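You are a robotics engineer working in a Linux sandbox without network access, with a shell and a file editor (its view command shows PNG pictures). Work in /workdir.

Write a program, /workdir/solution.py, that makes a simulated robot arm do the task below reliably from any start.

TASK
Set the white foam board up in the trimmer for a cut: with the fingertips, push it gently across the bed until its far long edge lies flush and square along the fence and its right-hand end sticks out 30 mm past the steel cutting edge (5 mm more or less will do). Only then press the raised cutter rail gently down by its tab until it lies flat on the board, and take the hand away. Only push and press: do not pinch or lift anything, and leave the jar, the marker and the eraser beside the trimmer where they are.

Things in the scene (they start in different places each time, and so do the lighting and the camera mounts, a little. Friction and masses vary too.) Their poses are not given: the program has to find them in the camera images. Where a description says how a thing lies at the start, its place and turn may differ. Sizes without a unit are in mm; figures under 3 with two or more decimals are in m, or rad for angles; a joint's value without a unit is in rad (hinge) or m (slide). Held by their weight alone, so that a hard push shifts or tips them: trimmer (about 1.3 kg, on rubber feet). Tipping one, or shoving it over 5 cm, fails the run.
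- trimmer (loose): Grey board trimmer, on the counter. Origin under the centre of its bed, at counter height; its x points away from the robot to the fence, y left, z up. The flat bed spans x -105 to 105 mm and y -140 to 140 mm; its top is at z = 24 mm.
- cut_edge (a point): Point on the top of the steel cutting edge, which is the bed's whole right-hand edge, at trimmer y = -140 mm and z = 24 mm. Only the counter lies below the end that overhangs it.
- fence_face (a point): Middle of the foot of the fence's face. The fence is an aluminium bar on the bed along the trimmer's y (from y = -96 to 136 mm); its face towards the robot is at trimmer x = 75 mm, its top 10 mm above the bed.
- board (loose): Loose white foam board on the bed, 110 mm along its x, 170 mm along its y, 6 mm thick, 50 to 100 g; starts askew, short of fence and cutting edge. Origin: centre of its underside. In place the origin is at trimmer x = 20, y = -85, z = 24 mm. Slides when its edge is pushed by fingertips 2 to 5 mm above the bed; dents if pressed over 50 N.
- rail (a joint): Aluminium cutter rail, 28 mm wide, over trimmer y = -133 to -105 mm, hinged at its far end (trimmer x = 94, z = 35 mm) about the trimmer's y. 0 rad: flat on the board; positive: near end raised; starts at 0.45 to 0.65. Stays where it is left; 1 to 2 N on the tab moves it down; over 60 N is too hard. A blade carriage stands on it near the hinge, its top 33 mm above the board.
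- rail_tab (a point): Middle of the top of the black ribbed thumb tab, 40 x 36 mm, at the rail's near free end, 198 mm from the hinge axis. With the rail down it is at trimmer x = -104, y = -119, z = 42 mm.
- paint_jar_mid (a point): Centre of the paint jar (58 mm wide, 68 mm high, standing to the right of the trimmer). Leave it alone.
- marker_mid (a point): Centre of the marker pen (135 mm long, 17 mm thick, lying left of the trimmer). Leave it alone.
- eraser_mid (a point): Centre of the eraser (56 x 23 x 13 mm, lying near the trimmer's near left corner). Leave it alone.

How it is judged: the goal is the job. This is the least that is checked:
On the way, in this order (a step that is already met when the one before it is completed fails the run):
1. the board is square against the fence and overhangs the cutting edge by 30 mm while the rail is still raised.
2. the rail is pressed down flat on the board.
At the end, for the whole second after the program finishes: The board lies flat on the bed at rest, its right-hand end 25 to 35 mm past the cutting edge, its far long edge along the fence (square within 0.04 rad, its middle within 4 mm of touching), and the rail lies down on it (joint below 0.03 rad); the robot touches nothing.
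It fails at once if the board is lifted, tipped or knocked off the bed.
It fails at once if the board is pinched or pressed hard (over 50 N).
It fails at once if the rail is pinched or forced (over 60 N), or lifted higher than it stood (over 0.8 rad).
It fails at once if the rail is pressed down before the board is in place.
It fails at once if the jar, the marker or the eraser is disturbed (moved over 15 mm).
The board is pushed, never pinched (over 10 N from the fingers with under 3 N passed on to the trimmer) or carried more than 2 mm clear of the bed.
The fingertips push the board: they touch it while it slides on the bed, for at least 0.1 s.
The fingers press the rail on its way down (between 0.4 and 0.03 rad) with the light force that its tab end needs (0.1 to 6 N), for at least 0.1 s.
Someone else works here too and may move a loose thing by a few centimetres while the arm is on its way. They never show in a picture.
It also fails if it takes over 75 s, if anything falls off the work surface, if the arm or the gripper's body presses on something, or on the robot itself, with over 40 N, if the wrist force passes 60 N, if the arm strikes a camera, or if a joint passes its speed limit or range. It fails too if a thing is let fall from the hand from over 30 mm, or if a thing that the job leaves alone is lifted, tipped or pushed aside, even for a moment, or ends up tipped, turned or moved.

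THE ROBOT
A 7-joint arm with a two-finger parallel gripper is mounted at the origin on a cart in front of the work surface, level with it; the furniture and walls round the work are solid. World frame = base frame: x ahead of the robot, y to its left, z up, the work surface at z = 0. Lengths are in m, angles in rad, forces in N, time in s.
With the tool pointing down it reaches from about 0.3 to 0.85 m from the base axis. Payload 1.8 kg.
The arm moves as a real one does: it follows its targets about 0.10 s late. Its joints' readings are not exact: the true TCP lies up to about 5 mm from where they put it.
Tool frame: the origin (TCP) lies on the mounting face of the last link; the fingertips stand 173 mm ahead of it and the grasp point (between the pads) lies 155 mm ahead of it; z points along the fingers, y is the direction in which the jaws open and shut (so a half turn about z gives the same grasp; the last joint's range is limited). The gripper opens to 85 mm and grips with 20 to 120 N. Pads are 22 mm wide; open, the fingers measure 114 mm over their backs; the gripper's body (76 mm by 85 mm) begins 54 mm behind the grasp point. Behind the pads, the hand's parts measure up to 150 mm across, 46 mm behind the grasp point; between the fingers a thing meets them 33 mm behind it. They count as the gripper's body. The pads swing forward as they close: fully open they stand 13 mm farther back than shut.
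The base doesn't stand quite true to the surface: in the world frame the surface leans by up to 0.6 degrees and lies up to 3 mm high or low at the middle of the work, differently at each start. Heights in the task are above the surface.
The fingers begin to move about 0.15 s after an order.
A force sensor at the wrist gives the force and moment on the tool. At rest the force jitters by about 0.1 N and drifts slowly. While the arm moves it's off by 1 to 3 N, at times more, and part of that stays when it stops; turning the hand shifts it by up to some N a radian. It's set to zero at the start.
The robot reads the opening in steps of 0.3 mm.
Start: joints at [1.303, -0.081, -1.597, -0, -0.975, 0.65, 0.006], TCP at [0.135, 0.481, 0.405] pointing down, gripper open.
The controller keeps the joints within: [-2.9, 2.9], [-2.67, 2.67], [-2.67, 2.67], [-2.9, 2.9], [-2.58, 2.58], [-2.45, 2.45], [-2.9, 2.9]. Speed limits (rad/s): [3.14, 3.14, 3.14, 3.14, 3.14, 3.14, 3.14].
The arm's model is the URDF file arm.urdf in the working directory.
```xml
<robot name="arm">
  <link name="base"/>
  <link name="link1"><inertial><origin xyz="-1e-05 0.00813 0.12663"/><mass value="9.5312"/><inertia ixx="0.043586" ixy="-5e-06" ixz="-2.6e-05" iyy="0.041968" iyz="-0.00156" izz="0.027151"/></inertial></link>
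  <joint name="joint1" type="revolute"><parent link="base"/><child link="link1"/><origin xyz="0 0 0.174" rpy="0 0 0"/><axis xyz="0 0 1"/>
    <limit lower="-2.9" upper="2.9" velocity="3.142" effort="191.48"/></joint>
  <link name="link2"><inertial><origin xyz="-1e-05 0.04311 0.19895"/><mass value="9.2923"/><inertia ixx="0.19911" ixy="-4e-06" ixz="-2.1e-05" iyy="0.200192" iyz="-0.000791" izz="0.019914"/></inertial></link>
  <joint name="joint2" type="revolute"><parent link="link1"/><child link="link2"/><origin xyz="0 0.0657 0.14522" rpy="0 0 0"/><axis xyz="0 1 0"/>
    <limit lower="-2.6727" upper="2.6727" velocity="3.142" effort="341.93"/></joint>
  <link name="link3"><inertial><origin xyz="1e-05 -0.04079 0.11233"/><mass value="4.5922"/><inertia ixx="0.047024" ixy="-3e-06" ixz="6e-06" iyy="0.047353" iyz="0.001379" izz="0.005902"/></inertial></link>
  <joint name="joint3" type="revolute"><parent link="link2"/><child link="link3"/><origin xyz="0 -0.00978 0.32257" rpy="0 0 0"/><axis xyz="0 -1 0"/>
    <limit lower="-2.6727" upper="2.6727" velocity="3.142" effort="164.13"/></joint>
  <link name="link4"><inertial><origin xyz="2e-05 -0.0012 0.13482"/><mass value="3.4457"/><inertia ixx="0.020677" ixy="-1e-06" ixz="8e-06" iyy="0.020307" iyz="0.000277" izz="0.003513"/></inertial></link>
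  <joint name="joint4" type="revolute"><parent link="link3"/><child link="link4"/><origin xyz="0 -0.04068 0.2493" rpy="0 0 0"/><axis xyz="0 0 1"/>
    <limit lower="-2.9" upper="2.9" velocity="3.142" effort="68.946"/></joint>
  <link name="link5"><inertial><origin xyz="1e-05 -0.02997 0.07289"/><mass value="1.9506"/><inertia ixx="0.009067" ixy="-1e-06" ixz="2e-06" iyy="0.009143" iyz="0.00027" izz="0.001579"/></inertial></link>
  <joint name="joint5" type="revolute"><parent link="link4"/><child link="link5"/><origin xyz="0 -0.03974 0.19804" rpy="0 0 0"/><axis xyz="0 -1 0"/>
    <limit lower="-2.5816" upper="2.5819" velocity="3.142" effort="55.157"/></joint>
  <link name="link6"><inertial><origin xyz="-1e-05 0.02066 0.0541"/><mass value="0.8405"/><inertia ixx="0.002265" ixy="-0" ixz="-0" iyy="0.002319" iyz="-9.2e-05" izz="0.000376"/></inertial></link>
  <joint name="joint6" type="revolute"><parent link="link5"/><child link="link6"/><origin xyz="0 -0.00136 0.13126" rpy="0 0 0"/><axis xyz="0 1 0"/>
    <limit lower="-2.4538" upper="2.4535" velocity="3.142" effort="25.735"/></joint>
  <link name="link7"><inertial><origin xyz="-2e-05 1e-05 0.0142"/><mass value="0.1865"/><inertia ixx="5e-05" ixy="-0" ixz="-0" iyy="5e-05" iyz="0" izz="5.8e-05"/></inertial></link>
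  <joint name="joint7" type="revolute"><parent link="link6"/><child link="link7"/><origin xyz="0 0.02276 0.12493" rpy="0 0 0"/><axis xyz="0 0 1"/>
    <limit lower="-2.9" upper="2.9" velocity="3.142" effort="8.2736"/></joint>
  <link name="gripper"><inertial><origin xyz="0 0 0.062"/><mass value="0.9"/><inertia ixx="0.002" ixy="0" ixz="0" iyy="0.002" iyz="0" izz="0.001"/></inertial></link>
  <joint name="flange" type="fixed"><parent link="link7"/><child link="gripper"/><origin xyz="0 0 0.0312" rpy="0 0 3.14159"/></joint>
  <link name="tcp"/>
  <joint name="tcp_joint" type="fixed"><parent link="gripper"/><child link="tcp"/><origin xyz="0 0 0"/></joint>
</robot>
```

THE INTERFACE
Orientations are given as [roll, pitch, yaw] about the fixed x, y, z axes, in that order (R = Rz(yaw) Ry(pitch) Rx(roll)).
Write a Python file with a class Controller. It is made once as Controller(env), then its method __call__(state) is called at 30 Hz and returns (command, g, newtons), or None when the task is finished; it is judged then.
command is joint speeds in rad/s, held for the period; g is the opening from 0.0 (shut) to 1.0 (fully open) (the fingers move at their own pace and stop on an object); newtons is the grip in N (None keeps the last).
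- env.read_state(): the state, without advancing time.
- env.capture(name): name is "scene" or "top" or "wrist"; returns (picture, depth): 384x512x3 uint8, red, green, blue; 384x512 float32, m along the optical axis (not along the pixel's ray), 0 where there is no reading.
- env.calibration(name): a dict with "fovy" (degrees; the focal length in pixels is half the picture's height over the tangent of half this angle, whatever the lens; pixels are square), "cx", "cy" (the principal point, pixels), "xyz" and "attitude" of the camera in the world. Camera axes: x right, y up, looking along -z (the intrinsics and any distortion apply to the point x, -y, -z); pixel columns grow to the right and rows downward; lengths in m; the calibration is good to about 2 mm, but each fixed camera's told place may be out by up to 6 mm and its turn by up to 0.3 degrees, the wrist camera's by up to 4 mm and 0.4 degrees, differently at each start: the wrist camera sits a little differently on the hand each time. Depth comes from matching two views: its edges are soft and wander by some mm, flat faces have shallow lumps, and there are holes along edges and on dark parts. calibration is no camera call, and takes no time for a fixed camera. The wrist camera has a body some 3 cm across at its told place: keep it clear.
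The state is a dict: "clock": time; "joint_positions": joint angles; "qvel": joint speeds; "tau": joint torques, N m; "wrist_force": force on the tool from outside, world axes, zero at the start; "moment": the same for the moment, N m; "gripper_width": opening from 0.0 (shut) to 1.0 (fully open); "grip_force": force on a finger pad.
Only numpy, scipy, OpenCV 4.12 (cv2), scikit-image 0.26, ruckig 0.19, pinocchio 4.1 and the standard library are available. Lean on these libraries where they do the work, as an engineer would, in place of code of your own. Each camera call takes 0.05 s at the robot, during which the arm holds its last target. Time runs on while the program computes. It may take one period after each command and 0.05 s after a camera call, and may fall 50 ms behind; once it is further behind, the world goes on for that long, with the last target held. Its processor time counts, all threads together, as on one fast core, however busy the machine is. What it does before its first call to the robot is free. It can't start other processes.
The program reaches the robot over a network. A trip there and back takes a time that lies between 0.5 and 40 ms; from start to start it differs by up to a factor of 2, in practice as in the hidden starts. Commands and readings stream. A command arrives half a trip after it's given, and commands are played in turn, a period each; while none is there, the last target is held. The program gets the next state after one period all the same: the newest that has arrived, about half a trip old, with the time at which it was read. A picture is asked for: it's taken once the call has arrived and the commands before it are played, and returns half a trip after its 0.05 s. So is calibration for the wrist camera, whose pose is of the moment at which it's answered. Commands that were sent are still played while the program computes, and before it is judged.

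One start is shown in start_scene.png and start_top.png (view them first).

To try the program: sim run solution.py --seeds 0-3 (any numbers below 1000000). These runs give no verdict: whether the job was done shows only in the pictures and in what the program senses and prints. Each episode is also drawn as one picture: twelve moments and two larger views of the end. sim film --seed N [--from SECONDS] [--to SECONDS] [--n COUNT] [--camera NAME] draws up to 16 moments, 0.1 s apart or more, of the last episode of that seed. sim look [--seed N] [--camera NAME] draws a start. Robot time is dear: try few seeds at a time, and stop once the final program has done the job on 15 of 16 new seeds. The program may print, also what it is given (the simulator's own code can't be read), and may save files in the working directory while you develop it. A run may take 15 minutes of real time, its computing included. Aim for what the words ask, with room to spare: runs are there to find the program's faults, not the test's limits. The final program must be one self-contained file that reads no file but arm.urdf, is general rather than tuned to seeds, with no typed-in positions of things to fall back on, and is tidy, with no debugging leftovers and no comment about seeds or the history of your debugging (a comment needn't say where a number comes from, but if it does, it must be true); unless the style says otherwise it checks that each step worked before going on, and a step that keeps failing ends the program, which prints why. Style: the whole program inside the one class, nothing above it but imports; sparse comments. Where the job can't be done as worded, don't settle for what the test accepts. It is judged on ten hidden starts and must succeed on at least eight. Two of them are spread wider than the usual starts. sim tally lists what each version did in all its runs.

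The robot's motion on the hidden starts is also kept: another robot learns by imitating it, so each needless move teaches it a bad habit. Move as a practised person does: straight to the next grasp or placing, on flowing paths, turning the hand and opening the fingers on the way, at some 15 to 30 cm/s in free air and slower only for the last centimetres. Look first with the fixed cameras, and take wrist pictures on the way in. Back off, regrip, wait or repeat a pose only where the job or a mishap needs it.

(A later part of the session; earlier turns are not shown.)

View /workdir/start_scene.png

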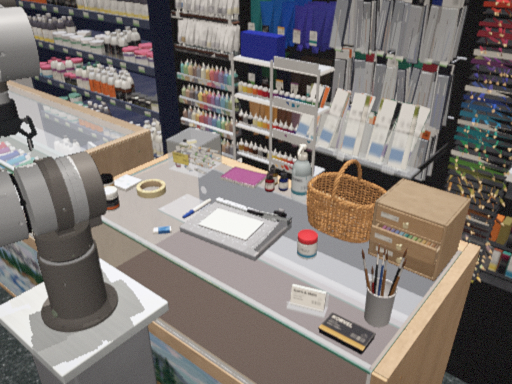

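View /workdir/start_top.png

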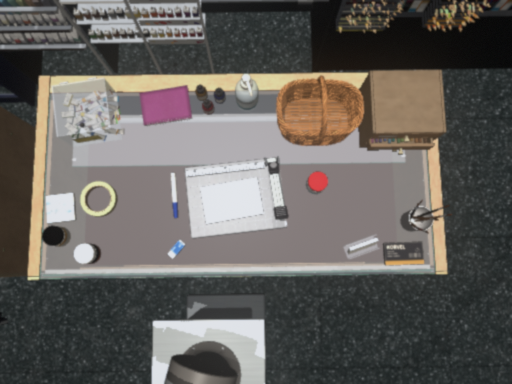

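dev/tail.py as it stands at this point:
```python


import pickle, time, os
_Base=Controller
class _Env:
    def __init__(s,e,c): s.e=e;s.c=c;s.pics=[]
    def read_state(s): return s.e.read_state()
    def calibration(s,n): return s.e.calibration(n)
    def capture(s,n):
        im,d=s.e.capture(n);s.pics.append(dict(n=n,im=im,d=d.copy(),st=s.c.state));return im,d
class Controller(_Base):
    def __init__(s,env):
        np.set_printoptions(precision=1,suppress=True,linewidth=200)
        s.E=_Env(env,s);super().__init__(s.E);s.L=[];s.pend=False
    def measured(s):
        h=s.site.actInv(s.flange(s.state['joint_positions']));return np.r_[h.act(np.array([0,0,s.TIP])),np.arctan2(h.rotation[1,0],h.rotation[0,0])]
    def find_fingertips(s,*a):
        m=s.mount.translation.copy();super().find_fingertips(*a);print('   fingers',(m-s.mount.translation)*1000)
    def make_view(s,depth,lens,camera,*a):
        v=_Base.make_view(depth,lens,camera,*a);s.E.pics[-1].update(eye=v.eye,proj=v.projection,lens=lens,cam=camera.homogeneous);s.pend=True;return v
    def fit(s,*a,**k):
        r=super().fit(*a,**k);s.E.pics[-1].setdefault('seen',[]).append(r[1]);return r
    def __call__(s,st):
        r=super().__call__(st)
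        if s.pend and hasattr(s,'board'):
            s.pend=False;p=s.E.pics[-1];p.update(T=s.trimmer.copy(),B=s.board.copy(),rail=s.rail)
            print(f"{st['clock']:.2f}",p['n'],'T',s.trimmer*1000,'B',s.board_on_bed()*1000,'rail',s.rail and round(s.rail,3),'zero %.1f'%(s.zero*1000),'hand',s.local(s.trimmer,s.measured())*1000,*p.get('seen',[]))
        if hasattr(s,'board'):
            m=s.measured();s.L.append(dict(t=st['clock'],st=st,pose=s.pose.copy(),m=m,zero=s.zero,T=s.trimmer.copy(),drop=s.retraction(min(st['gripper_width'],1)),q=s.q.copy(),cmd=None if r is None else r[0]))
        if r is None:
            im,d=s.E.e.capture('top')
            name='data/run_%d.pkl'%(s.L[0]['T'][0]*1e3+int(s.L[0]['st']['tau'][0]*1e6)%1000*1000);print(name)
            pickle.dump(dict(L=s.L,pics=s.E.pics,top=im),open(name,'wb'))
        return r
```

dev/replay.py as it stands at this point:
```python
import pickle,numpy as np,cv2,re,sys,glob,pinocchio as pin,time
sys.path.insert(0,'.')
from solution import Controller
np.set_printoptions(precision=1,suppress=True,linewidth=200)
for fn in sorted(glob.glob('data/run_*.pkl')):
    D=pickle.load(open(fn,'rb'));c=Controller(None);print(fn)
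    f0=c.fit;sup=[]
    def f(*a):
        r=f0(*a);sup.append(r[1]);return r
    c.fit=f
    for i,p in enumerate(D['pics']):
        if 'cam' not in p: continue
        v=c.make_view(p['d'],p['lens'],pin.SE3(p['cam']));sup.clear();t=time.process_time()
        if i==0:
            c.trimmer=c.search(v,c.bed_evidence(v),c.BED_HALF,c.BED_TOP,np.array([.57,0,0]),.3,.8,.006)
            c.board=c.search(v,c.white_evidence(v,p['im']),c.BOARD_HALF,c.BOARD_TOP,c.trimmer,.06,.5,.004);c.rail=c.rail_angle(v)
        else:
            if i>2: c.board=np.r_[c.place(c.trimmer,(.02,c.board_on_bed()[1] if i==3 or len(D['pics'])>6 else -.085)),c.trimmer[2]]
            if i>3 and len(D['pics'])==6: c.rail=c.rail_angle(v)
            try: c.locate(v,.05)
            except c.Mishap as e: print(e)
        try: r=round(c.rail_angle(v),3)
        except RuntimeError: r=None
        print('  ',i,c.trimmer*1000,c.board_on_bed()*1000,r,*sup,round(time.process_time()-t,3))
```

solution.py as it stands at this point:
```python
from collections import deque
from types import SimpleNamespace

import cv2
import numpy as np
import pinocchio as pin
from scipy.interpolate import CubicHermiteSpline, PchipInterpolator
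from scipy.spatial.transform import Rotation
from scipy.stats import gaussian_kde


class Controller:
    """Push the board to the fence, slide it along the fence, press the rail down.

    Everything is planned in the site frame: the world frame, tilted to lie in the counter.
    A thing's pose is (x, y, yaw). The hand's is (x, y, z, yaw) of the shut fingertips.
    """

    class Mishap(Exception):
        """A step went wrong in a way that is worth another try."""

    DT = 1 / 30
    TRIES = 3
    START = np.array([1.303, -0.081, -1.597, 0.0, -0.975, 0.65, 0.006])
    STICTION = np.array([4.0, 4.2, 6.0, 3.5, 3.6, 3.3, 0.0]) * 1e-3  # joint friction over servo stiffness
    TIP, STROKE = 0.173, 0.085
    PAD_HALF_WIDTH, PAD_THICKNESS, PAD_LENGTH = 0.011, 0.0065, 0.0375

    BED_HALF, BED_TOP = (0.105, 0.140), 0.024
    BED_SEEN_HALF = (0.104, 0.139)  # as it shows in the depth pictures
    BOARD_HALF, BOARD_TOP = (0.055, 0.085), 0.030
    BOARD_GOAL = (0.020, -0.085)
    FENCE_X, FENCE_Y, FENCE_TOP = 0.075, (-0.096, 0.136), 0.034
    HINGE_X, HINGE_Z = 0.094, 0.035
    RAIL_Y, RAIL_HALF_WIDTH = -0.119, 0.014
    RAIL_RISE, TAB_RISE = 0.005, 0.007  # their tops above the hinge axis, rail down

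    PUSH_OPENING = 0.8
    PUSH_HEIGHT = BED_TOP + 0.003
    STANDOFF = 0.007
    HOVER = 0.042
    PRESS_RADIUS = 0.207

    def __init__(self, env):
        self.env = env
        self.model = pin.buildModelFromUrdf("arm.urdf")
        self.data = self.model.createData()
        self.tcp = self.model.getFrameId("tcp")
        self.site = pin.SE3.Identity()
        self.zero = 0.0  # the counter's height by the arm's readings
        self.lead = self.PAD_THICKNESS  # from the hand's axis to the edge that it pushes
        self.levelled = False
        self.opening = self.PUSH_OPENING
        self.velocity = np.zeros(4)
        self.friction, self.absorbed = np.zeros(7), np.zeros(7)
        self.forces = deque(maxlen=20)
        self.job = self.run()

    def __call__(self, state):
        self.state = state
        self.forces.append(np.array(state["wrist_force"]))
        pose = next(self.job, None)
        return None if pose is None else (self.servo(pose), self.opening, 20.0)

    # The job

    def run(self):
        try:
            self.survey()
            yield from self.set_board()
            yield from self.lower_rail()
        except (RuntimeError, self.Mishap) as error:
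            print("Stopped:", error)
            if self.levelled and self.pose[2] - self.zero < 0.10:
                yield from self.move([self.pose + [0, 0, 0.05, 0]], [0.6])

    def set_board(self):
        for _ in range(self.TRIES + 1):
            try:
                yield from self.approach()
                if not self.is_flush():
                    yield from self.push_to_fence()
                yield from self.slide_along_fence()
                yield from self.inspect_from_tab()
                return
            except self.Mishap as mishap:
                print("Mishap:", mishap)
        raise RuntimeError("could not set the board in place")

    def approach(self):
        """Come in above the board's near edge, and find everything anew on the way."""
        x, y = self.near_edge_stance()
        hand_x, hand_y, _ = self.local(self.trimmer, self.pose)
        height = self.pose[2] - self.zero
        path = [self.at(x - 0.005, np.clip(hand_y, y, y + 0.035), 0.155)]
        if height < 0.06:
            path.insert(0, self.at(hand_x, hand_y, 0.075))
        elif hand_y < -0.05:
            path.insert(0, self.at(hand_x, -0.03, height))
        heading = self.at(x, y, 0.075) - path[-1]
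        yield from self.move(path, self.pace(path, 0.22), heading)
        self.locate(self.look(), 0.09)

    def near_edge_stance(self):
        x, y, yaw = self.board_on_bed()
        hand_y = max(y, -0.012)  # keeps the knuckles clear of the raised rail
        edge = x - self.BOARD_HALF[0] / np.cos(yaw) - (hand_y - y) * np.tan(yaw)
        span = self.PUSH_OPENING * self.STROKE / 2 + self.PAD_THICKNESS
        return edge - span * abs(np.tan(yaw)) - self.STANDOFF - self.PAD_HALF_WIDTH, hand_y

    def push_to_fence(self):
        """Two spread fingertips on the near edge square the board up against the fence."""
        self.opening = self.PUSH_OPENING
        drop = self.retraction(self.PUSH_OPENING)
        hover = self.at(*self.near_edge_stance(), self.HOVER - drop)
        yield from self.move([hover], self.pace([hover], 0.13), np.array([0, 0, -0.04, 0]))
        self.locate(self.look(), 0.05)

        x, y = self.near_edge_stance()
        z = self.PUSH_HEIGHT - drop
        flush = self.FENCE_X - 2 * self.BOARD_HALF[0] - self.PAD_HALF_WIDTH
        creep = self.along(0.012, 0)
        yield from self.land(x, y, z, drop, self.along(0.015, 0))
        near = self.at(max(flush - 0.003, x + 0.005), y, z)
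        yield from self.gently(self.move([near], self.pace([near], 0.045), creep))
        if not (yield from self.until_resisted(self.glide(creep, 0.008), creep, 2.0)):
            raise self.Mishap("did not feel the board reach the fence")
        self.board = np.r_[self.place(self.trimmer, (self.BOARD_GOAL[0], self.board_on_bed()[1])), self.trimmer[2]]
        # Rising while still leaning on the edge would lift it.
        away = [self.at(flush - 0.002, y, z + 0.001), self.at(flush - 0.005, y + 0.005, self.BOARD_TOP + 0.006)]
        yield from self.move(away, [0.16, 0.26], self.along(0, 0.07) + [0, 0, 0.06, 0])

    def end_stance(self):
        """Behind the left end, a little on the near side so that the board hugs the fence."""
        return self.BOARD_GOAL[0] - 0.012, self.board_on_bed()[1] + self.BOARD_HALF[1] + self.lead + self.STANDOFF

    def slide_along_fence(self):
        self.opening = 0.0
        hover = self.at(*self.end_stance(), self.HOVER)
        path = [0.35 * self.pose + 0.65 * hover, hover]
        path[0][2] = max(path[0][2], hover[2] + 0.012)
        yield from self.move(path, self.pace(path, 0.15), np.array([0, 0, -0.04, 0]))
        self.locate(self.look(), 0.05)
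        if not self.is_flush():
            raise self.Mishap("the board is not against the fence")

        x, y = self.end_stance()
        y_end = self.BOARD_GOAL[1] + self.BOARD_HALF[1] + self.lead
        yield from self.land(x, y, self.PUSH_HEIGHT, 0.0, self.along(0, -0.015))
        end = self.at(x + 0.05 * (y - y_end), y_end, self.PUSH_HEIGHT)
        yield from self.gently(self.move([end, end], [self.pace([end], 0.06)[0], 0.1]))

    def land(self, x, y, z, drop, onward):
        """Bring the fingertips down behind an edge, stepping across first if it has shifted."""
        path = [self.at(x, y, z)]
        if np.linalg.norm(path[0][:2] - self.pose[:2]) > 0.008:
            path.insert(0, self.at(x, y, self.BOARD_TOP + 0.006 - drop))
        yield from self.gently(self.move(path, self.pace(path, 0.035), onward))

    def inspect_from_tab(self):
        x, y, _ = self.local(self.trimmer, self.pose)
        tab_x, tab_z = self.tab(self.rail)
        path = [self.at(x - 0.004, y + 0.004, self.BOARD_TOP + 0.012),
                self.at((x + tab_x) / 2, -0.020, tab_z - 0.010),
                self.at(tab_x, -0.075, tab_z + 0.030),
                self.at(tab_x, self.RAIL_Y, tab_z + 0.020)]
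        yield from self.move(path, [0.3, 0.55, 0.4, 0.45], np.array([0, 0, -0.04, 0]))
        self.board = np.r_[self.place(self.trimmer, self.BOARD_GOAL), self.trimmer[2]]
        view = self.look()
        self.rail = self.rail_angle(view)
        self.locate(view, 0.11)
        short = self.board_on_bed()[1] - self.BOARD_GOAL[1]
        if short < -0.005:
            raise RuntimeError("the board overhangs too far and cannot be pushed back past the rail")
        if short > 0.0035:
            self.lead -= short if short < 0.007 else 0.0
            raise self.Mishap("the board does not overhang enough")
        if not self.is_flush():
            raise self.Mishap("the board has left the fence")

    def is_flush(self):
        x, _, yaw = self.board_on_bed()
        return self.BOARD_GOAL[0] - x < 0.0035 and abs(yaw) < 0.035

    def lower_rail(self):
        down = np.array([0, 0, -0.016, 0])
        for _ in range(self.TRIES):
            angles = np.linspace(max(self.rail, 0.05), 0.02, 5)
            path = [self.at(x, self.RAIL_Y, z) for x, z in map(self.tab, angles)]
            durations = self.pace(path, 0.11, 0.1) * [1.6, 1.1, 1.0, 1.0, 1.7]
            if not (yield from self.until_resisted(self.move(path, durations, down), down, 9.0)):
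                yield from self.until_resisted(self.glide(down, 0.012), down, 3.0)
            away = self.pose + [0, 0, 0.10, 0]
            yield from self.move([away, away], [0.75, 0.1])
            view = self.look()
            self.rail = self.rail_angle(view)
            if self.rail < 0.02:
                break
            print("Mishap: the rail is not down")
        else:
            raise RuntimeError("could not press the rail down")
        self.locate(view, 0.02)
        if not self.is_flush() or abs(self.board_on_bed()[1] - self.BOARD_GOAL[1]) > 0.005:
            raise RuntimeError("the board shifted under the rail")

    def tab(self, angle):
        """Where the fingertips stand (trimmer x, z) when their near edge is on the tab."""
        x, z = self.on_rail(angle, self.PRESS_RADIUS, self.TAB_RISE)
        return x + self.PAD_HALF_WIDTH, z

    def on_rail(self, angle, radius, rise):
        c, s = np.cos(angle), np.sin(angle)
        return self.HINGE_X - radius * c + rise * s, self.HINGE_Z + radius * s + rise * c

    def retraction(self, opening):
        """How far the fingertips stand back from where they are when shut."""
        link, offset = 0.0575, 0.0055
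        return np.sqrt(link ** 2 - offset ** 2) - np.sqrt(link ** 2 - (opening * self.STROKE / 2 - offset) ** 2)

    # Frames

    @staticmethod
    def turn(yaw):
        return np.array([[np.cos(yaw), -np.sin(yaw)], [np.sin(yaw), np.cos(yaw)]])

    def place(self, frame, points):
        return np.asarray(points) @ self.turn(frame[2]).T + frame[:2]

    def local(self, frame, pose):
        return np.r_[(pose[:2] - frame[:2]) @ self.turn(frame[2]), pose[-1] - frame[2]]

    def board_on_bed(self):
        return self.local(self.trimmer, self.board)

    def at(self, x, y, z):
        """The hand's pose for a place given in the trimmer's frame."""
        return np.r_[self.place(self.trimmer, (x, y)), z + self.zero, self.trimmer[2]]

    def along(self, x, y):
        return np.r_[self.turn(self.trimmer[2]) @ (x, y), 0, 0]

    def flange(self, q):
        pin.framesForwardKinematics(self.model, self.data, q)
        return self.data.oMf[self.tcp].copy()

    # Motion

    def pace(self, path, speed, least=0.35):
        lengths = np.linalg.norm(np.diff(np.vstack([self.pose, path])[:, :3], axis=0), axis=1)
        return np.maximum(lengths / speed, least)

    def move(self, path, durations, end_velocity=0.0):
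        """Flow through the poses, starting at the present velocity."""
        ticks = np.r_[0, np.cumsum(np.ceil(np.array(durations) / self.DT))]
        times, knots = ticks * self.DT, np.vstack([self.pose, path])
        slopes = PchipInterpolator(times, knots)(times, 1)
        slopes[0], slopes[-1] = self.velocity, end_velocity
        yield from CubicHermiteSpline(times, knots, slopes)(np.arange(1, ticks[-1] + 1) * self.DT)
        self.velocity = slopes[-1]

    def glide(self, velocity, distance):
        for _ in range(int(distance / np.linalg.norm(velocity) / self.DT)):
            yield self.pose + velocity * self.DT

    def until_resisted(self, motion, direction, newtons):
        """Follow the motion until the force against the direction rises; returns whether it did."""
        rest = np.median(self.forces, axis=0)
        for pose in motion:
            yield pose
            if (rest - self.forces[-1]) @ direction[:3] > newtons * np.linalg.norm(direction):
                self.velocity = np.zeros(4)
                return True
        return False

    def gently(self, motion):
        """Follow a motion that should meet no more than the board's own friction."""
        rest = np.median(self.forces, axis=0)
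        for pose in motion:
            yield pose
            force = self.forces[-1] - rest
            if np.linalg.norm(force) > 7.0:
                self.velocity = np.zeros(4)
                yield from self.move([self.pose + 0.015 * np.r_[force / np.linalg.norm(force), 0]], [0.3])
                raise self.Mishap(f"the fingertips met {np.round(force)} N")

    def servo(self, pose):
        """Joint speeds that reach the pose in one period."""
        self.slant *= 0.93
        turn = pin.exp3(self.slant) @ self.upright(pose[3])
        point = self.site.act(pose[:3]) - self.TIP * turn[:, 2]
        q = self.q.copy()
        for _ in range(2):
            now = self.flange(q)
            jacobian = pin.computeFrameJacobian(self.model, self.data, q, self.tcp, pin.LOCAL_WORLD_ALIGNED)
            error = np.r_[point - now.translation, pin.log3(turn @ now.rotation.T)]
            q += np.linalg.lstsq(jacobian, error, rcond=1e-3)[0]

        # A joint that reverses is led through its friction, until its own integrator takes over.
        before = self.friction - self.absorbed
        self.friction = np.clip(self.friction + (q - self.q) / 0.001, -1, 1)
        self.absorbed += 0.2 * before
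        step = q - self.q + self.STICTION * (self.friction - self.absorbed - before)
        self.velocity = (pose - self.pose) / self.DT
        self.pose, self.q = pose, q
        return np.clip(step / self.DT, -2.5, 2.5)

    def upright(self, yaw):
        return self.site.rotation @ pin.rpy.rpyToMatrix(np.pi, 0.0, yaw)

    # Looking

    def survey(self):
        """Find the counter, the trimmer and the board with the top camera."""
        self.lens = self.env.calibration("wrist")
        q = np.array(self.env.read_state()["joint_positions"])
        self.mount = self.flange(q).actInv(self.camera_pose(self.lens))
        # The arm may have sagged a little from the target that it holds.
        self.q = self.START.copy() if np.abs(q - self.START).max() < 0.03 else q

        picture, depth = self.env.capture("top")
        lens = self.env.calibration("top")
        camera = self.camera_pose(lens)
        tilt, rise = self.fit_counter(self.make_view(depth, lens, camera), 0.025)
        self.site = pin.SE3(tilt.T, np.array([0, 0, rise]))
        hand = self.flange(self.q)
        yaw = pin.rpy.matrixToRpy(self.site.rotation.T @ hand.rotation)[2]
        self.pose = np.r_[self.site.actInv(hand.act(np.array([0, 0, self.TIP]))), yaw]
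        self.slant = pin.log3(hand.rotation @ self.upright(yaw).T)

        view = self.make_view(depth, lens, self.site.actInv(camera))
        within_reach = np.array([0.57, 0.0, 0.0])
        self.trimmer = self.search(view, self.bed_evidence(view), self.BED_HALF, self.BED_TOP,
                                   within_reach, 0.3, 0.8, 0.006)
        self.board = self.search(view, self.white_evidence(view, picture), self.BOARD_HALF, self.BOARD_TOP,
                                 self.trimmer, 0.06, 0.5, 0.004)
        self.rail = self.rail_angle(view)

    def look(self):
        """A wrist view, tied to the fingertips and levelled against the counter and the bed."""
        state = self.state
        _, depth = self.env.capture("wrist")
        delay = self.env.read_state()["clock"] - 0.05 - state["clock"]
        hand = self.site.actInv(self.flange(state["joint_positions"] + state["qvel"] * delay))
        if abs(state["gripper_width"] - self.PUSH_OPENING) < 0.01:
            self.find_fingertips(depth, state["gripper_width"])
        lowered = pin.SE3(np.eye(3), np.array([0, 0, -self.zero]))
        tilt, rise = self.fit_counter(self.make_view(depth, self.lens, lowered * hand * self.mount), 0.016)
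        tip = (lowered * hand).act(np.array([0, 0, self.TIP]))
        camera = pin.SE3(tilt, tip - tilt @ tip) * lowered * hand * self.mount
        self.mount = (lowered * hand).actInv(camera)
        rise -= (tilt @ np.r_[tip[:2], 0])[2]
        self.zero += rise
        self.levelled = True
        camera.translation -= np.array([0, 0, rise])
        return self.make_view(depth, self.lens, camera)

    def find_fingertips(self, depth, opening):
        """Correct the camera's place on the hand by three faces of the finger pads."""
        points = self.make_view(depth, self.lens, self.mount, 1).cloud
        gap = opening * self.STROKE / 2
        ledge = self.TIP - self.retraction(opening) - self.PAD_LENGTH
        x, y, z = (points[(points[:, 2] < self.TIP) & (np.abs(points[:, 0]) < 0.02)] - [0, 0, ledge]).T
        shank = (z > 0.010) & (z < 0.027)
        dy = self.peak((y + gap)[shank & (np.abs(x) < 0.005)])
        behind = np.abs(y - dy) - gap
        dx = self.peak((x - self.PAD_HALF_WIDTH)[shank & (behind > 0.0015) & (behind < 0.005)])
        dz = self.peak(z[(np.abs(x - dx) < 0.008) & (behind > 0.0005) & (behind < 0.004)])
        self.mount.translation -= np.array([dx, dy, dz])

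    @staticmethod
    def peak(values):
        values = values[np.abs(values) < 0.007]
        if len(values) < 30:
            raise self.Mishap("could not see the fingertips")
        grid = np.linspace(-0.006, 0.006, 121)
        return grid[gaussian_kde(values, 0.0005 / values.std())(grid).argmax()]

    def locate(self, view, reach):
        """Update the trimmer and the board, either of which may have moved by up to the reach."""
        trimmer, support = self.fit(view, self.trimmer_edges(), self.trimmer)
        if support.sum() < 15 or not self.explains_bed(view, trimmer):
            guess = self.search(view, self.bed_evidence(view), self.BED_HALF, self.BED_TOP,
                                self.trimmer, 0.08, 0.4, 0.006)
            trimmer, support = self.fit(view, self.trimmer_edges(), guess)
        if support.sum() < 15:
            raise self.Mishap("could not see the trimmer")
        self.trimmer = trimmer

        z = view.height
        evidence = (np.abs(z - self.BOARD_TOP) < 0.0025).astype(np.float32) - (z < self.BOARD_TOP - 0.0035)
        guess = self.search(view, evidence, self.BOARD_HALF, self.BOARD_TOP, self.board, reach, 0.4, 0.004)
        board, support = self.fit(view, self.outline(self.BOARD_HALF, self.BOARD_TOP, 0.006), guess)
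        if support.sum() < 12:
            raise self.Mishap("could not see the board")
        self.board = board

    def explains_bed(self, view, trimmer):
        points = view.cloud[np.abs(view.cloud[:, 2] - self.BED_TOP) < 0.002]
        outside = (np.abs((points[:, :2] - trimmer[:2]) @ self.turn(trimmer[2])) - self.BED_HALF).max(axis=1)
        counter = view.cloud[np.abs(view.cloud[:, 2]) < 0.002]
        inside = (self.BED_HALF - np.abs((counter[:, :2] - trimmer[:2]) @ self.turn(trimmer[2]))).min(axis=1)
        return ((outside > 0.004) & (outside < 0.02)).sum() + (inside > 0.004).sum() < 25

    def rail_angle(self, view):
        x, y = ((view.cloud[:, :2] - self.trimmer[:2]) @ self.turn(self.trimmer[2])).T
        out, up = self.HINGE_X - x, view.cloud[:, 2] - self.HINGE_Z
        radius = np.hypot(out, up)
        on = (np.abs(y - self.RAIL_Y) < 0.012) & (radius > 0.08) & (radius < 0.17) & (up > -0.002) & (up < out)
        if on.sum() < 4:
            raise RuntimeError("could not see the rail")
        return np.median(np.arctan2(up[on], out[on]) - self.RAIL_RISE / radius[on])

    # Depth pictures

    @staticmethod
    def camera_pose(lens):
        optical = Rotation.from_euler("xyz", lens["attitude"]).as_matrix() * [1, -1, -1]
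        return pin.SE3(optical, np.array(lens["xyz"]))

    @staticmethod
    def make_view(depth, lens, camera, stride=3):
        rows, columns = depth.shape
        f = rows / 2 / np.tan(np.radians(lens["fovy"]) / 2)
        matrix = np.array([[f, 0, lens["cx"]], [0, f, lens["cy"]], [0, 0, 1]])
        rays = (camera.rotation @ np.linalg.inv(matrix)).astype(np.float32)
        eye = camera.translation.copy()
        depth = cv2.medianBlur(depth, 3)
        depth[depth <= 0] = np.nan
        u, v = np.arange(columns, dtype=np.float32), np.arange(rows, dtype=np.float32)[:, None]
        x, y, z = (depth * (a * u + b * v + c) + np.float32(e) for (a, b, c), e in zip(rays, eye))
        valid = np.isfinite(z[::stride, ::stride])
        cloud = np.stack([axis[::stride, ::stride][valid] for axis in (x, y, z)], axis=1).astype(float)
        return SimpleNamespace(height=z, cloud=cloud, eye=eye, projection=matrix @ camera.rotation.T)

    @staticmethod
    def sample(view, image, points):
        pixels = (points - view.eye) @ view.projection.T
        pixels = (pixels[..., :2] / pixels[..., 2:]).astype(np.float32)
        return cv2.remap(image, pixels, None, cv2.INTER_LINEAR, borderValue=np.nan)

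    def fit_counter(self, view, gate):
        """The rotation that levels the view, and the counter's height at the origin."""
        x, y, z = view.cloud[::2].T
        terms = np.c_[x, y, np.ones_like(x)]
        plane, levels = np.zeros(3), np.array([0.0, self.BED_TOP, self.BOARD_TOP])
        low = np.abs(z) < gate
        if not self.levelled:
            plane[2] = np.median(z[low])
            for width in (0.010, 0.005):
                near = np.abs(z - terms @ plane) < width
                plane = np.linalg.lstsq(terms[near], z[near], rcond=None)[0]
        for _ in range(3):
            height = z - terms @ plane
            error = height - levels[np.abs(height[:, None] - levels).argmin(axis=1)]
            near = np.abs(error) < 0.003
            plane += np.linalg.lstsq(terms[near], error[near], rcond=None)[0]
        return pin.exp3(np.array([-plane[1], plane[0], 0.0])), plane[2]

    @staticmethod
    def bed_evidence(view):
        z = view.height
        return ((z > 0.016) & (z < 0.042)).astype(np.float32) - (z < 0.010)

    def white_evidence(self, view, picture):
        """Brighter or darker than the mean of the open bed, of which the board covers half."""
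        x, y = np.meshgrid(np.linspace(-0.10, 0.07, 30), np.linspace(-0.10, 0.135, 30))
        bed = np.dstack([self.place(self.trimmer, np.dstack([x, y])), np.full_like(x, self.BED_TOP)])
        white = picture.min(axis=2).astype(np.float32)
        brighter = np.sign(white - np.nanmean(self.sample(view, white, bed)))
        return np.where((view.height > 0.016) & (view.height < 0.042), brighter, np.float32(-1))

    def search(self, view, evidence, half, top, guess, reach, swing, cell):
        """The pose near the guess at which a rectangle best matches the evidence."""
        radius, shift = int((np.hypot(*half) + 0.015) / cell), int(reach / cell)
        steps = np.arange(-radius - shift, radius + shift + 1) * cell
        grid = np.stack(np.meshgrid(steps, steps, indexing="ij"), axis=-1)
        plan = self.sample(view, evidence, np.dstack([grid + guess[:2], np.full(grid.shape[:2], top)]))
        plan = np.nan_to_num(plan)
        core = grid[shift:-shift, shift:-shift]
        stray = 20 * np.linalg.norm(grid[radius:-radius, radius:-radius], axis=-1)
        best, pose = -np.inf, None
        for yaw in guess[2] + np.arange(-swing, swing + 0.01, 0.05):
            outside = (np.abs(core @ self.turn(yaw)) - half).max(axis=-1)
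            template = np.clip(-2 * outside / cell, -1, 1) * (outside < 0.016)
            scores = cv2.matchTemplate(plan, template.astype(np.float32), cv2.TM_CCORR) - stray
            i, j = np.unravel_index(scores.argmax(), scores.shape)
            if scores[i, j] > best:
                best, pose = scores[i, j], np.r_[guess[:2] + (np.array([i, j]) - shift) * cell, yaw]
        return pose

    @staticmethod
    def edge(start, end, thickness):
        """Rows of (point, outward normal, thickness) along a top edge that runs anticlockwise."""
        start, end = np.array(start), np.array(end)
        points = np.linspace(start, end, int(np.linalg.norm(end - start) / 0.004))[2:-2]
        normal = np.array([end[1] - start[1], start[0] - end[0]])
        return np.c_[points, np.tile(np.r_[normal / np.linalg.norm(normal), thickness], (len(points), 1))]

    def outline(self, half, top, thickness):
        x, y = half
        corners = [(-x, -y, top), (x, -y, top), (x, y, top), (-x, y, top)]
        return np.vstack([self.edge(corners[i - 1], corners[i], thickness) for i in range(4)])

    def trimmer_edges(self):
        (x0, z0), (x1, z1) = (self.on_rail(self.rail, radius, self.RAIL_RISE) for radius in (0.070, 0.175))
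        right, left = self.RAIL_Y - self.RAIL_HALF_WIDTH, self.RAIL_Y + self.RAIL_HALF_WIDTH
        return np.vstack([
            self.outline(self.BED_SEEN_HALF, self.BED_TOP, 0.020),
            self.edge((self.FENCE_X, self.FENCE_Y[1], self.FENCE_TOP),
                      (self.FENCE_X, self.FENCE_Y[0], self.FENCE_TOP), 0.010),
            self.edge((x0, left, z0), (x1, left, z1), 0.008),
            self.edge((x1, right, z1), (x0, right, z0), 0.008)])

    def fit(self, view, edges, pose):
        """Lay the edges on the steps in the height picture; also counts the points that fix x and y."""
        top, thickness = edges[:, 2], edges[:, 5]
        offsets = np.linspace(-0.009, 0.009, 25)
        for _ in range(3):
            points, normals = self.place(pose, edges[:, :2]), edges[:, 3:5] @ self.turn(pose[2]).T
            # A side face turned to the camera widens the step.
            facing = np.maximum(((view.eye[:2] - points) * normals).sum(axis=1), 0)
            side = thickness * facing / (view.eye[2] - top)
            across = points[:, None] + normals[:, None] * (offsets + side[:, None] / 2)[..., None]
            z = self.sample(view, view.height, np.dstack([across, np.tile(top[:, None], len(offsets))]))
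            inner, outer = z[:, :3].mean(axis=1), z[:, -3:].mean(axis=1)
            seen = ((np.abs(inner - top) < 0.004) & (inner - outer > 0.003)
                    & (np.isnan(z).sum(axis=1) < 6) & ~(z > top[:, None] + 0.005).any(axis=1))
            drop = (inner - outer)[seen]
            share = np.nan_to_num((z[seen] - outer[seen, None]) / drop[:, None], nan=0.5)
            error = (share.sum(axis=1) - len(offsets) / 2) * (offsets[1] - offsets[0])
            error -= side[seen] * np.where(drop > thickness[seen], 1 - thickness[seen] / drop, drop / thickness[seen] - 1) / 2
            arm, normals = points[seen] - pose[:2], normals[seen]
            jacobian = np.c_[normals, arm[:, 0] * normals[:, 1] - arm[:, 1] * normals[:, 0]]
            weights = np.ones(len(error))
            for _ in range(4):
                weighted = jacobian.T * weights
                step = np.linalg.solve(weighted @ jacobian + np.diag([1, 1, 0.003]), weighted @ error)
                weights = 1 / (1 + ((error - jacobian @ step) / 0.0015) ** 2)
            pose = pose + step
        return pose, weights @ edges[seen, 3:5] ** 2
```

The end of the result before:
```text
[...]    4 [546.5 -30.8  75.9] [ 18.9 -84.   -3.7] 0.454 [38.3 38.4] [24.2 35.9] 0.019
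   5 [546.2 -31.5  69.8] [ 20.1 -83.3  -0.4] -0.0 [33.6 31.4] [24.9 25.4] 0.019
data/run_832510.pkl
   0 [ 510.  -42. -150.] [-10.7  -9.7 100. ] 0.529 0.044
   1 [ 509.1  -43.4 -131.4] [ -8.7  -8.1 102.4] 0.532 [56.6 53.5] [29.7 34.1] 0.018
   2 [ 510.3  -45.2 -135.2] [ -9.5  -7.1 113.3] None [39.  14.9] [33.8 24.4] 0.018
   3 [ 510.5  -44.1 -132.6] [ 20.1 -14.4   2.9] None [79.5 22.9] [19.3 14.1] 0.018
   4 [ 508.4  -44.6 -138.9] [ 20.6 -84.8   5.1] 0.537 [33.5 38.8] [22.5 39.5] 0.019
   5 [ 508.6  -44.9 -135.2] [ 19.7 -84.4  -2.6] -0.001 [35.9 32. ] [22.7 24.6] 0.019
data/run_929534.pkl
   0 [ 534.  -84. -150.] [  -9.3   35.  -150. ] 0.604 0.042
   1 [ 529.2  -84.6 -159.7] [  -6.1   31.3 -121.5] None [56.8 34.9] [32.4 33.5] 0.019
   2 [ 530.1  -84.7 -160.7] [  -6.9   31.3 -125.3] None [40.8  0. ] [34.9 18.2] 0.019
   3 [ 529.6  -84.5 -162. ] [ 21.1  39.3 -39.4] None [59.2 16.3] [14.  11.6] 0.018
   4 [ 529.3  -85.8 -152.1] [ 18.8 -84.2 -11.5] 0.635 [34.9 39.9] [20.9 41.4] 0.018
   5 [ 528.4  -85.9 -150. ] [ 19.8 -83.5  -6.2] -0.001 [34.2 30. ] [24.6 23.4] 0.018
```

```bash
cd /workdir; cat > dev/e1.py <<'E'
import pickle,numpy as np,cv2,sys,glob,pinocchio as pin
sys.path.insert(0,'.')
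from solution import Controller
np.set_printoptions(precision=3,suppress=True,linewidth=200)
c=Controller(None);ims=[]
for fn in ('631492','929534','722480'):
    p=pickle.load(open(f'data/run_{fn}.pkl','rb'))['pics'][3];v=c.make_view(p['d'],p['lens'],pin.SE3(p['cam']))
    z=cv2.applyColorMap(np.clip(np.nan_to_num(v.height-.02)/.018*255,0,255).astype('u1'),cv2.COLORMAP_TURBO)
    ims.append(np.vstack([p['im'][...,::-1],z]))
cv2.imwrite('pics/a.png',np.hstack(ims))
for fn in sorted(glob.glob('data/run_*.pkl')):
    P=pickle.load(open(fn,'rb'))['pics'];p=P[0];v=c.make_view(p['d'],p['lens'],pin.SE3(p['cam']),1);T=p['T']
    x,y=((v.cloud[:,:2]-T[:2])@c.turn(T[2])).T;o,u=.094-x,v.cloud[:,2]-.035;r=np.hypot(o,u)
    on=(abs(y+.119)<.012)&(r>.08)&(r<.17)&(u>-.002)&(u<o);a=np.arctan2(u,o)[on]-.005/r[on]
    c.trimmer=P[4]['T'];t=c.rail_angle(c.make_view(P[4]['d'],P[4]['lens'],pin.SE3(P[4]['cam'])))
    print(on.sum(),np.percentile(a,[50,70,80,90])-t)
E
python dev/e1.py
```

View /workdir/pics/a.png

```text
142 [0.024 0.05  0.065 0.083]
176 [-0.039 -0.027 -0.016 -0.01 ]
194 [-0.074 -0.043 -0.024 -0.009]
200 [0.018 0.031 0.04  0.066]
189 [0.039 0.059 0.064 0.07 ]
193 [-0.016 -0.004  0.003  0.01 ]
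192 [-0.02   0.002  0.012  0.023]
```

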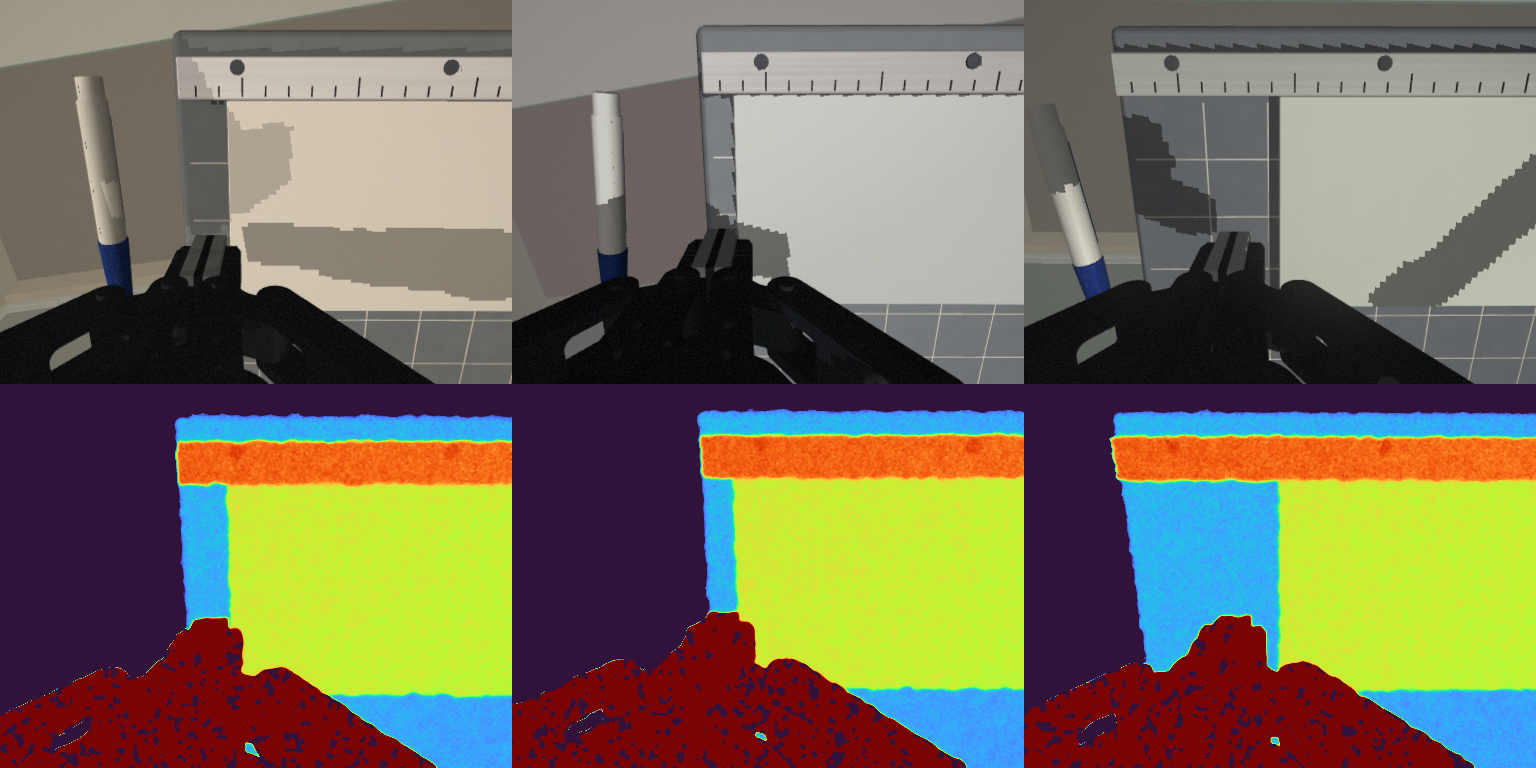

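```bash
cd /workdir; cat > dev/e2.py <<'E'
import pickle,numpy as np,cv2,sys,glob,pinocchio as pin
sys.path.insert(0,'.')
from solution import Controller
np.set_printoptions(precision=1,suppress=True,linewidth=200)
c=Controller(None);ims=[]
for fn in ('631492','929534'):
    p=pickle.load(open(f'data/run_{fn}.pkl','rb'))['pics'][3];v=c.make_view(p['d'],p['lens'],pin.SE3(p['cam']));c.trimmer=p['T'];z=v.height
    ev=(np.abs(z - .03) < 0.0025).astype(np.float32) - (z < .0265)
    g=c.search(v,ev,c.BOARD_HALF,.03,p['B'],.05,.4,.004);print(c.local(p['T'],p['B'])*1000,c.local(p['T'],g)*1000)
    st=np.arange(-41,42)*.004;grid=np.stack(np.meshgrid(st,st,indexing='ij'),-1)
    pl=c.sample(v,ev,np.dstack([grid+p['B'][:2],np.full(grid.shape[:2],.03)]));print(np.nanmin(pl),np.nanmax(pl))
    ims.append(cv2.resize((np.nan_to_num(pl)*100+128).astype('u1')[::-1,::-1],None,fx=6,fy=6,interpolation=0))
cv2.imwrite('pics/a.png',np.hstack(ims))
E
python dev/e2.py
```

View /workdir/pics/a.png

```text
[21.4 31.1  1.6] [  27.4   44.2 -198.4]
-1.0 1.0
[20.4 38.8  1.6] [  26.4   51.9 -198.4]
-1.0 1.0
```

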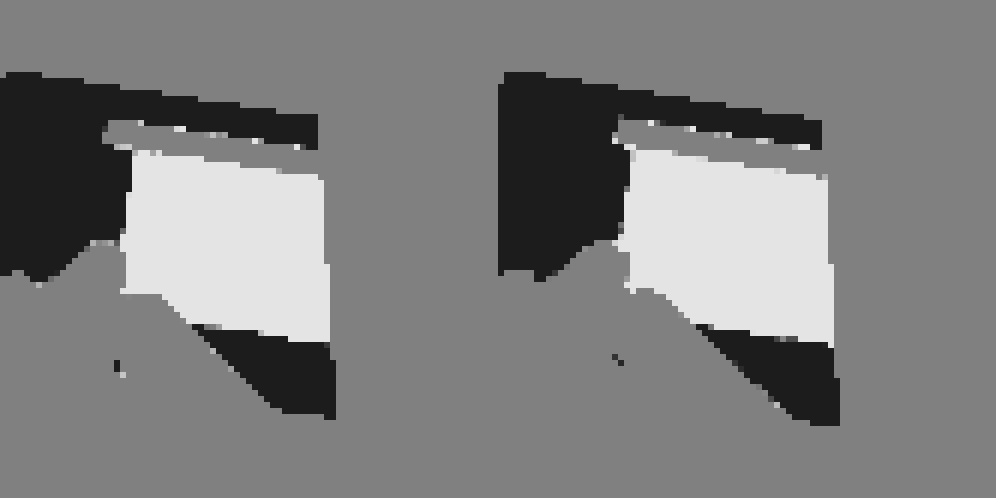

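```bash
cd /workdir; python - <<'E'
s=open('solution.py').read()
def rep(a,b,n=1):
    global s
    assert s.count(a)>=1,a
    s=s.replace(a,b)
rep("""            template = np.clip(-2 * outside / cell, -1, 1) * (outside < 0.016)
            scores = cv2.matchTemplate(plan, template.astype(np.float32), cv2.TM_CCORR) - stray
""","""            template = np.clip(0.5 - outside / cell, 0, 1).astype(np.float32)
            scores = cv2.matchTemplate(plan, template, cv2.TM_CCORR) - stray - 20 * abs(yaw - guess[2])
""")
rep("stray = 20 *","stray = 100 *")
rep("np.hypot(*half) + 0.015) / cell)","np.hypot(*half) + cell) / cell)")
a=s.index("    def locate(self");b=s.index("    def rail_angle")
s=s[:a]+'''    def locate(self, view, reach):
        """Update the trimmer and the board, either of which may have been moved."""
        edges = self.bed_edges()
        if abs(self.local(self.trimmer, view.eye)[1] - self.RAIL_Y) < 0.04:
            self.rail = self.rail_angle(view)
            edges = np.vstack([edges, self.rail_edges()])
        trimmer, support = self.fit(view, edges, self.trimmer)
        if support < 15 or not self.explains_bed(view, trimmer):
            guess = self.search(view, self.bed_evidence(view), self.BED_HALF, self.BED_TOP,
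                                self.trimmer, 0.08, 0.4, 0.006)
            trimmer, support = self.fit(view, edges, guess)
        if support < 15:
            raise self.Mishap("could not see the trimmer")
        self.trimmer = trimmer

        z = view.height
        evidence = 2 * (np.abs(z - self.BOARD_TOP) < 0.0025).astype(np.float32) - (z < self.FENCE_TOP + 0.002)
        guess = self.search(view, evidence, self.BOARD_HALF, self.BOARD_TOP, self.board, reach, 0.4, 0.004)
        overhangs = self.local(self.trimmer, guess)[1] - self.BOARD_HALF[1] < -self.BED_HALF[1]
        board, support = self.fit(view, self.outline(self.BOARD_HALF, self.BOARD_TOP, 0.006), guess,
                                  floor=0.0 if overhangs else self.BED_TOP - 0.001)
        if support < 15:
            raise self.Mishap("could not see the board")
        self.board = board

    def explains_bed(self, view, trimmer):
        """Whether the bed ends, and the counter begins, where this pose says."""
        z = view.cloud[:, 2]
        outside = (np.abs((view.cloud[:, :2] - trimmer[:2]) @ self.turn(trimmer[2])) - self.BED_HALF).max(axis=1)
        stray_bed = (np.abs(z - self.BED_TOP) < 0.002) & (outside > 0.004) & (outside < 0.02)
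        stray_counter = (np.abs(z) < 0.002) & (outside < -0.004)
        return stray_bed.sum() + stray_counter.sum() < 25

'''+s[b:]
a=s.index("    def trimmer_edges");b=s.index("    def fit(self")
s=s[:a]+'''    def bed_edges(self):
        right, left = ((self.FENCE_X, y, self.FENCE_TOP) for y in self.FENCE_Y)
        return np.vstack([self.outline(self.BED_SEEN_HALF, self.BED_TOP, 0.020), self.edge(left, right, 0.010)])

    def rail_edges(self):
        (x0, z0), (x1, z1) = (self.on_rail(self.rail, radius, self.RAIL_RISE) for radius in (0.070, 0.175))
        right, left = self.RAIL_Y - self.RAIL_HALF_WIDTH, self.RAIL_Y + self.RAIL_HALF_WIDTH
        return np.vstack([self.edge((x0, left, z0), (x1, left, z1), 0.008),
                          self.edge((x1, right, z1), (x0, right, z0), 0.008)])

'''+s[b:]
rep("def fit(self, view, edges, pose):","def fit(self, view, edges, pose, floor=0.0):")
rep("also counts the points that fix x and y","also counts the points that agree")
rep("            inner, outer = z","            z = np.maximum(z, floor)\n            inner, outer = z")
rep("return pose, weights @ edges[seen, 3:5] ** 2","return pose, weights.sum()")
rep("""        view = self.look()
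        self.rail = self.rail_angle(view)
        self.locate(view, 0.11)
""","""        self.locate(self.look(), 0.11)
""")
rep("""            view = self.look()
            self.rail = self.rail_angle(view)
""","""            self.locate(self.look(), 0.02)
""")
rep("""        self.locate(view, 0.02)
""","")
rep("tab_x, tab_z = self.tab(self.rail)","tab_x, tab_z = self.tab(self.rail + 0.06)  # the top camera's figure for the rail is rough")
rep("""        if not self.is_flush():
            raise self.Mishap("the board is not against the fence")""","""        if not self.is_flush(slack=1.6):
            raise self.Mishap("the board is not against the fence")""")
rep("def is_flush(self):","def is_flush(self, slack=1.0):")
rep("< 0.0035 and abs(yaw) < 0.035","< 0.0033 * slack and abs(yaw) < 0.033 * slack")
rep("view = self.make_view(depth, lens, self.site.actInv(camera))","view = self.make_view(depth, lens, self.site.actInv(camera), stride=1)")
rep("self.mount, 1).cloud","self.mount, stride=1).cloud")
rep("if on.sum() < 4:","if on.sum() < 20:")
open('solution.py','w').write(s)
s=open('dev/tail.py').read()
s=s.replace("camera,*a):","camera,**a):").replace("camera,*a);","camera,**a);").replace("append(r[1])","append(round(r[1]))")
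open('dev/tail.py','w').write(s)
s=open('dev/replay.py').read()
s=s.replace("def f(*a):","def f(*a,**k):").replace("f0(*a);sup.append(r[1])","f0(*a,**k);sup.append(round(r[1]))").replace("pin.SE3(p['cam']))","pin.SE3(p['cam']),1 if i==0 else 3)")
open('dev/replay.py','w').write(s)
E
OMP_NUM_THREADS=1 python dev/replay.py
cat > dev/stress.py <<'E'
import pickle,numpy as np,sys,glob,pinocchio as pin
sys.path.insert(0,'.')
from solution import Controller
np.set_printoptions(precision=1,suppress=True,linewidth=200)
rng=np.random.default_rng(0);err={i:[] for i in(1,2,3)}
for fn in sorted(glob.glob('data/run_*.pkl')):
    D=pickle.load(open(fn,'rb'));c=Controller(None)
    for i in (1,2,3):
        p=D['pics'][i];v=c.make_view(p['d'],p['lens'],pin.SE3(p['cam']));c.rail=p['rail'];c.trimmer=p['T'];c.board=p['B']
        c.locate(v,.05);T,B=c.trimmer,c.board
        for k in range(8):
            a=rng.uniform(0,7);d=np.r_[np.array([np.cos(a),np.sin(a)])*rng.uniform(.01,.045),rng.uniform(-.2,.2)]
            c.trimmer=T+d*(k%2);c.board=B+d
            try: c.locate(v,.09 if i==1 else .05);e=np.r_[c.trimmer-T,c.board-B]*1000
            except c.Mishap as m: print(fn,i,m);continue
            err[i].append(abs(e))
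            if i!=2 and (abs(e)>[3,3,20]*2).any(): print(fn,i,d*1000,e)
for i in err: print(i,np.percentile(err[i],[50,90,100],axis=0))
E
OMP_NUM_THREADS=1 python dev/stress.py
```

```text
data/run_268504.pkl
   0 [ 504. -150.    0.] [-24.  28.  50.] 0.605 0.061
   1 [ 511.9 -149.6    9.2] [-24.2  21.9  25.8] 0.593 100 64 0.018
   2 [ 513.3 -149.6    9.6] [-24.8  21.8  32.1] None 49 52 0.017
   3 [ 513.2 -148.4    9.1] [20.4 18.6  0.6] None 48 31 0.017
   4 [ 511.4 -149.2   10.9] [19.6 19.3  2.1] 0.587 143 67 0.016
   5 [ 513.1 -148.5    9.2] [20.3 18.6  6.5] None 49 33 0.016
   6 [ 512.2 -149.4    9.5] [19.2 19.4 -2.9] 0.584 100 66 0.02
   7 [ 513.2 -148.5    8.6] [20.  18.7  6.2] None 49 31 0.017
   8 [ 511.9 -149.3   13.4] [19.1 19.2 -6.8] 0.584 96 67 0.016
   9 [ 513.6 -148.7   12.3] [20.1 18.6  4.4] None 49 32 0.016
data/run_346504.pkl
   0 [ 504. -180.  -50.] [-16.   -0.8 100. ] 0.45 0.049
   1 [ 504.2 -175.3  -44. ] [-7.3 -5.3 87.7] 0.516 38 70 0.017
   2 [ 515.3 -176.   -46.9] [-18.1  -4.4  91.7] None 12 52 55 0.028
   3 [ 516.4 -173.7  -47.2] [ 19.6 -11.5   4.5] None 103 33 0.015
   4 [ 513.8 -176.2  -45.7] [ 19.6 -84.2  -0. ] 0.471 72 56 0.016
   5 [ 513.4 -176.4  -53.4] [ 20.5 -83.2   8.2] 0.0 65 52 0.016
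data/run_631492.pkl
   0 [ 492.  -96. -150.] [  -8.1   27.1 -100. ] 0.507 0.046
   1 [ 489.9  -91.6 -153.4] [ -6.5  26.  -88.9] None 108 65 0.016
   2 [ 491.2  -91.8 -151.6] [ -6.9  26.6 -87.5] None 41 53 0.016
   3 [ 490.5  -89.8 -153.8] [20.6 30.1 -0.2] None 79 30 0.015
   4 [ 489.9  -91.8 -147. ] [ 18.6 -83.9  -6.5] 0.586 75 56 0.018
   5 [ 489.5  -92.8 -148.7] [ 19.5 -82.8  -6. ] -0.001 65 50 0.017
data/run_722480.pkl
   0 [480. -18.   0.] [-12.  -8. 150.] 0.602 0.044
   1 [482.3  -7.1  14.8] [-10.7 -10.7 156.4] 0.59 96 64 0.015
   2 [484.3  -8.1  14.4] [-11.1  -9.9 160.3] None 54 55 0.015
   3 [484.2  -6.5  14.9] [ 20.  -19.7   8.1] None 103 32 0.016
   4 [482.2  -8.6  14.1] [ 20.4 -85.6   9.9] 0.589 78 62 0.018
   5 [482.6  -9.5  15.3] [ 19.5 -83.5   0.8] 0.0 64 48 0.017
data/run_731540.pkl
   0 [540. -30.  50.] [ -6.6  28.4 100. ] 0.471 0.046
   1 [547.  -30.5  70.4] [ -9.7  32.1 104.9] 0.457 92 67 0.016
   2 [548.1 -30.5  68.2] [-10.2  32.2 110.6] None 44 59 0.017
   3 [548.4 -29.3  69.1] [19.8 25.2  0.6] None 80 32 0.016
   4 [546.6 -30.8  75.4] [ 18.9 -84.   -3. ] 0.454 77 60 0.018
   5 [546.3 -31.5  69.4] [ 20.1 -83.3  -0. ] -0.0 65 50 0.018
data/run_832510.pkl
   0 [ 510.  -42. -150.] [-10.7  -9.7 100. ] 0.518 0.051
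   1 [ 509.1  -43.8 -132.4] [ -8.8  -7.7 103.4] 0.532 101 64 0.018
   2 [ 510.3  -45.2 -135.3] [ -9.5  -7.1 113.4] None 54 58 0.018
   3 [ 510.5  -44.1 -132.6] [ 20.  -14.4   3.3] None 102 33 0.02
   4 [ 508.4  -44.6 -139.1] [ 20.5 -84.8   5.5] 0.536 73 62 0.02
   5 [ 508.7  -44.9 -135.7] [ 19.8 -84.3  -1.7] -0.001 68 47 0.019
data/run_929534.pkl
   0 [ 534.  -84. -150.] [  -9.3   35.  -150. ] 0.611 0.053
   1 [ 529.2  -84.6 -159.6] [  -6.2   31.3 -121.6] None 92 66 0.017
   2 [ 530.1  -84.8 -160.7] [  -6.9   31.3 -125.2] None 41 53 0.017
   3 [ 529.6  -84.5 -162.1] [19.9 37.7  7.9] None 76 30 0.017
   4 [ 529.3  -85.8 -152.1] [ 18.7 -84.2 -11.1] 0.635 75 62 0.018
   5 [ 528.4  -85.9 -150. ] [ 19.8 -83.4  -5.7] -0.001 64 48 0.018
1 [[ 0.   0.   0.   0.   0.   0.1]
 [ 0.   0.   0.   0.   0.   0.3]
 [ 1.1  1.1 11.9  0.   0.   0.6]]
2 [[ 0.   0.   0.   0.   0.   0. ]
 [ 1.6 12.2  0.4  0.   0.   0.1]
 [ 8.6 24.2 81.8  0.   0.   0.2]]
3 [[0.  0.  0.  0.  0.  0.2]
 [0.  0.  0.1 0.  0.  0.7]
 [0.2 0.3 6.9 0.1 0.1 0.9]]
```

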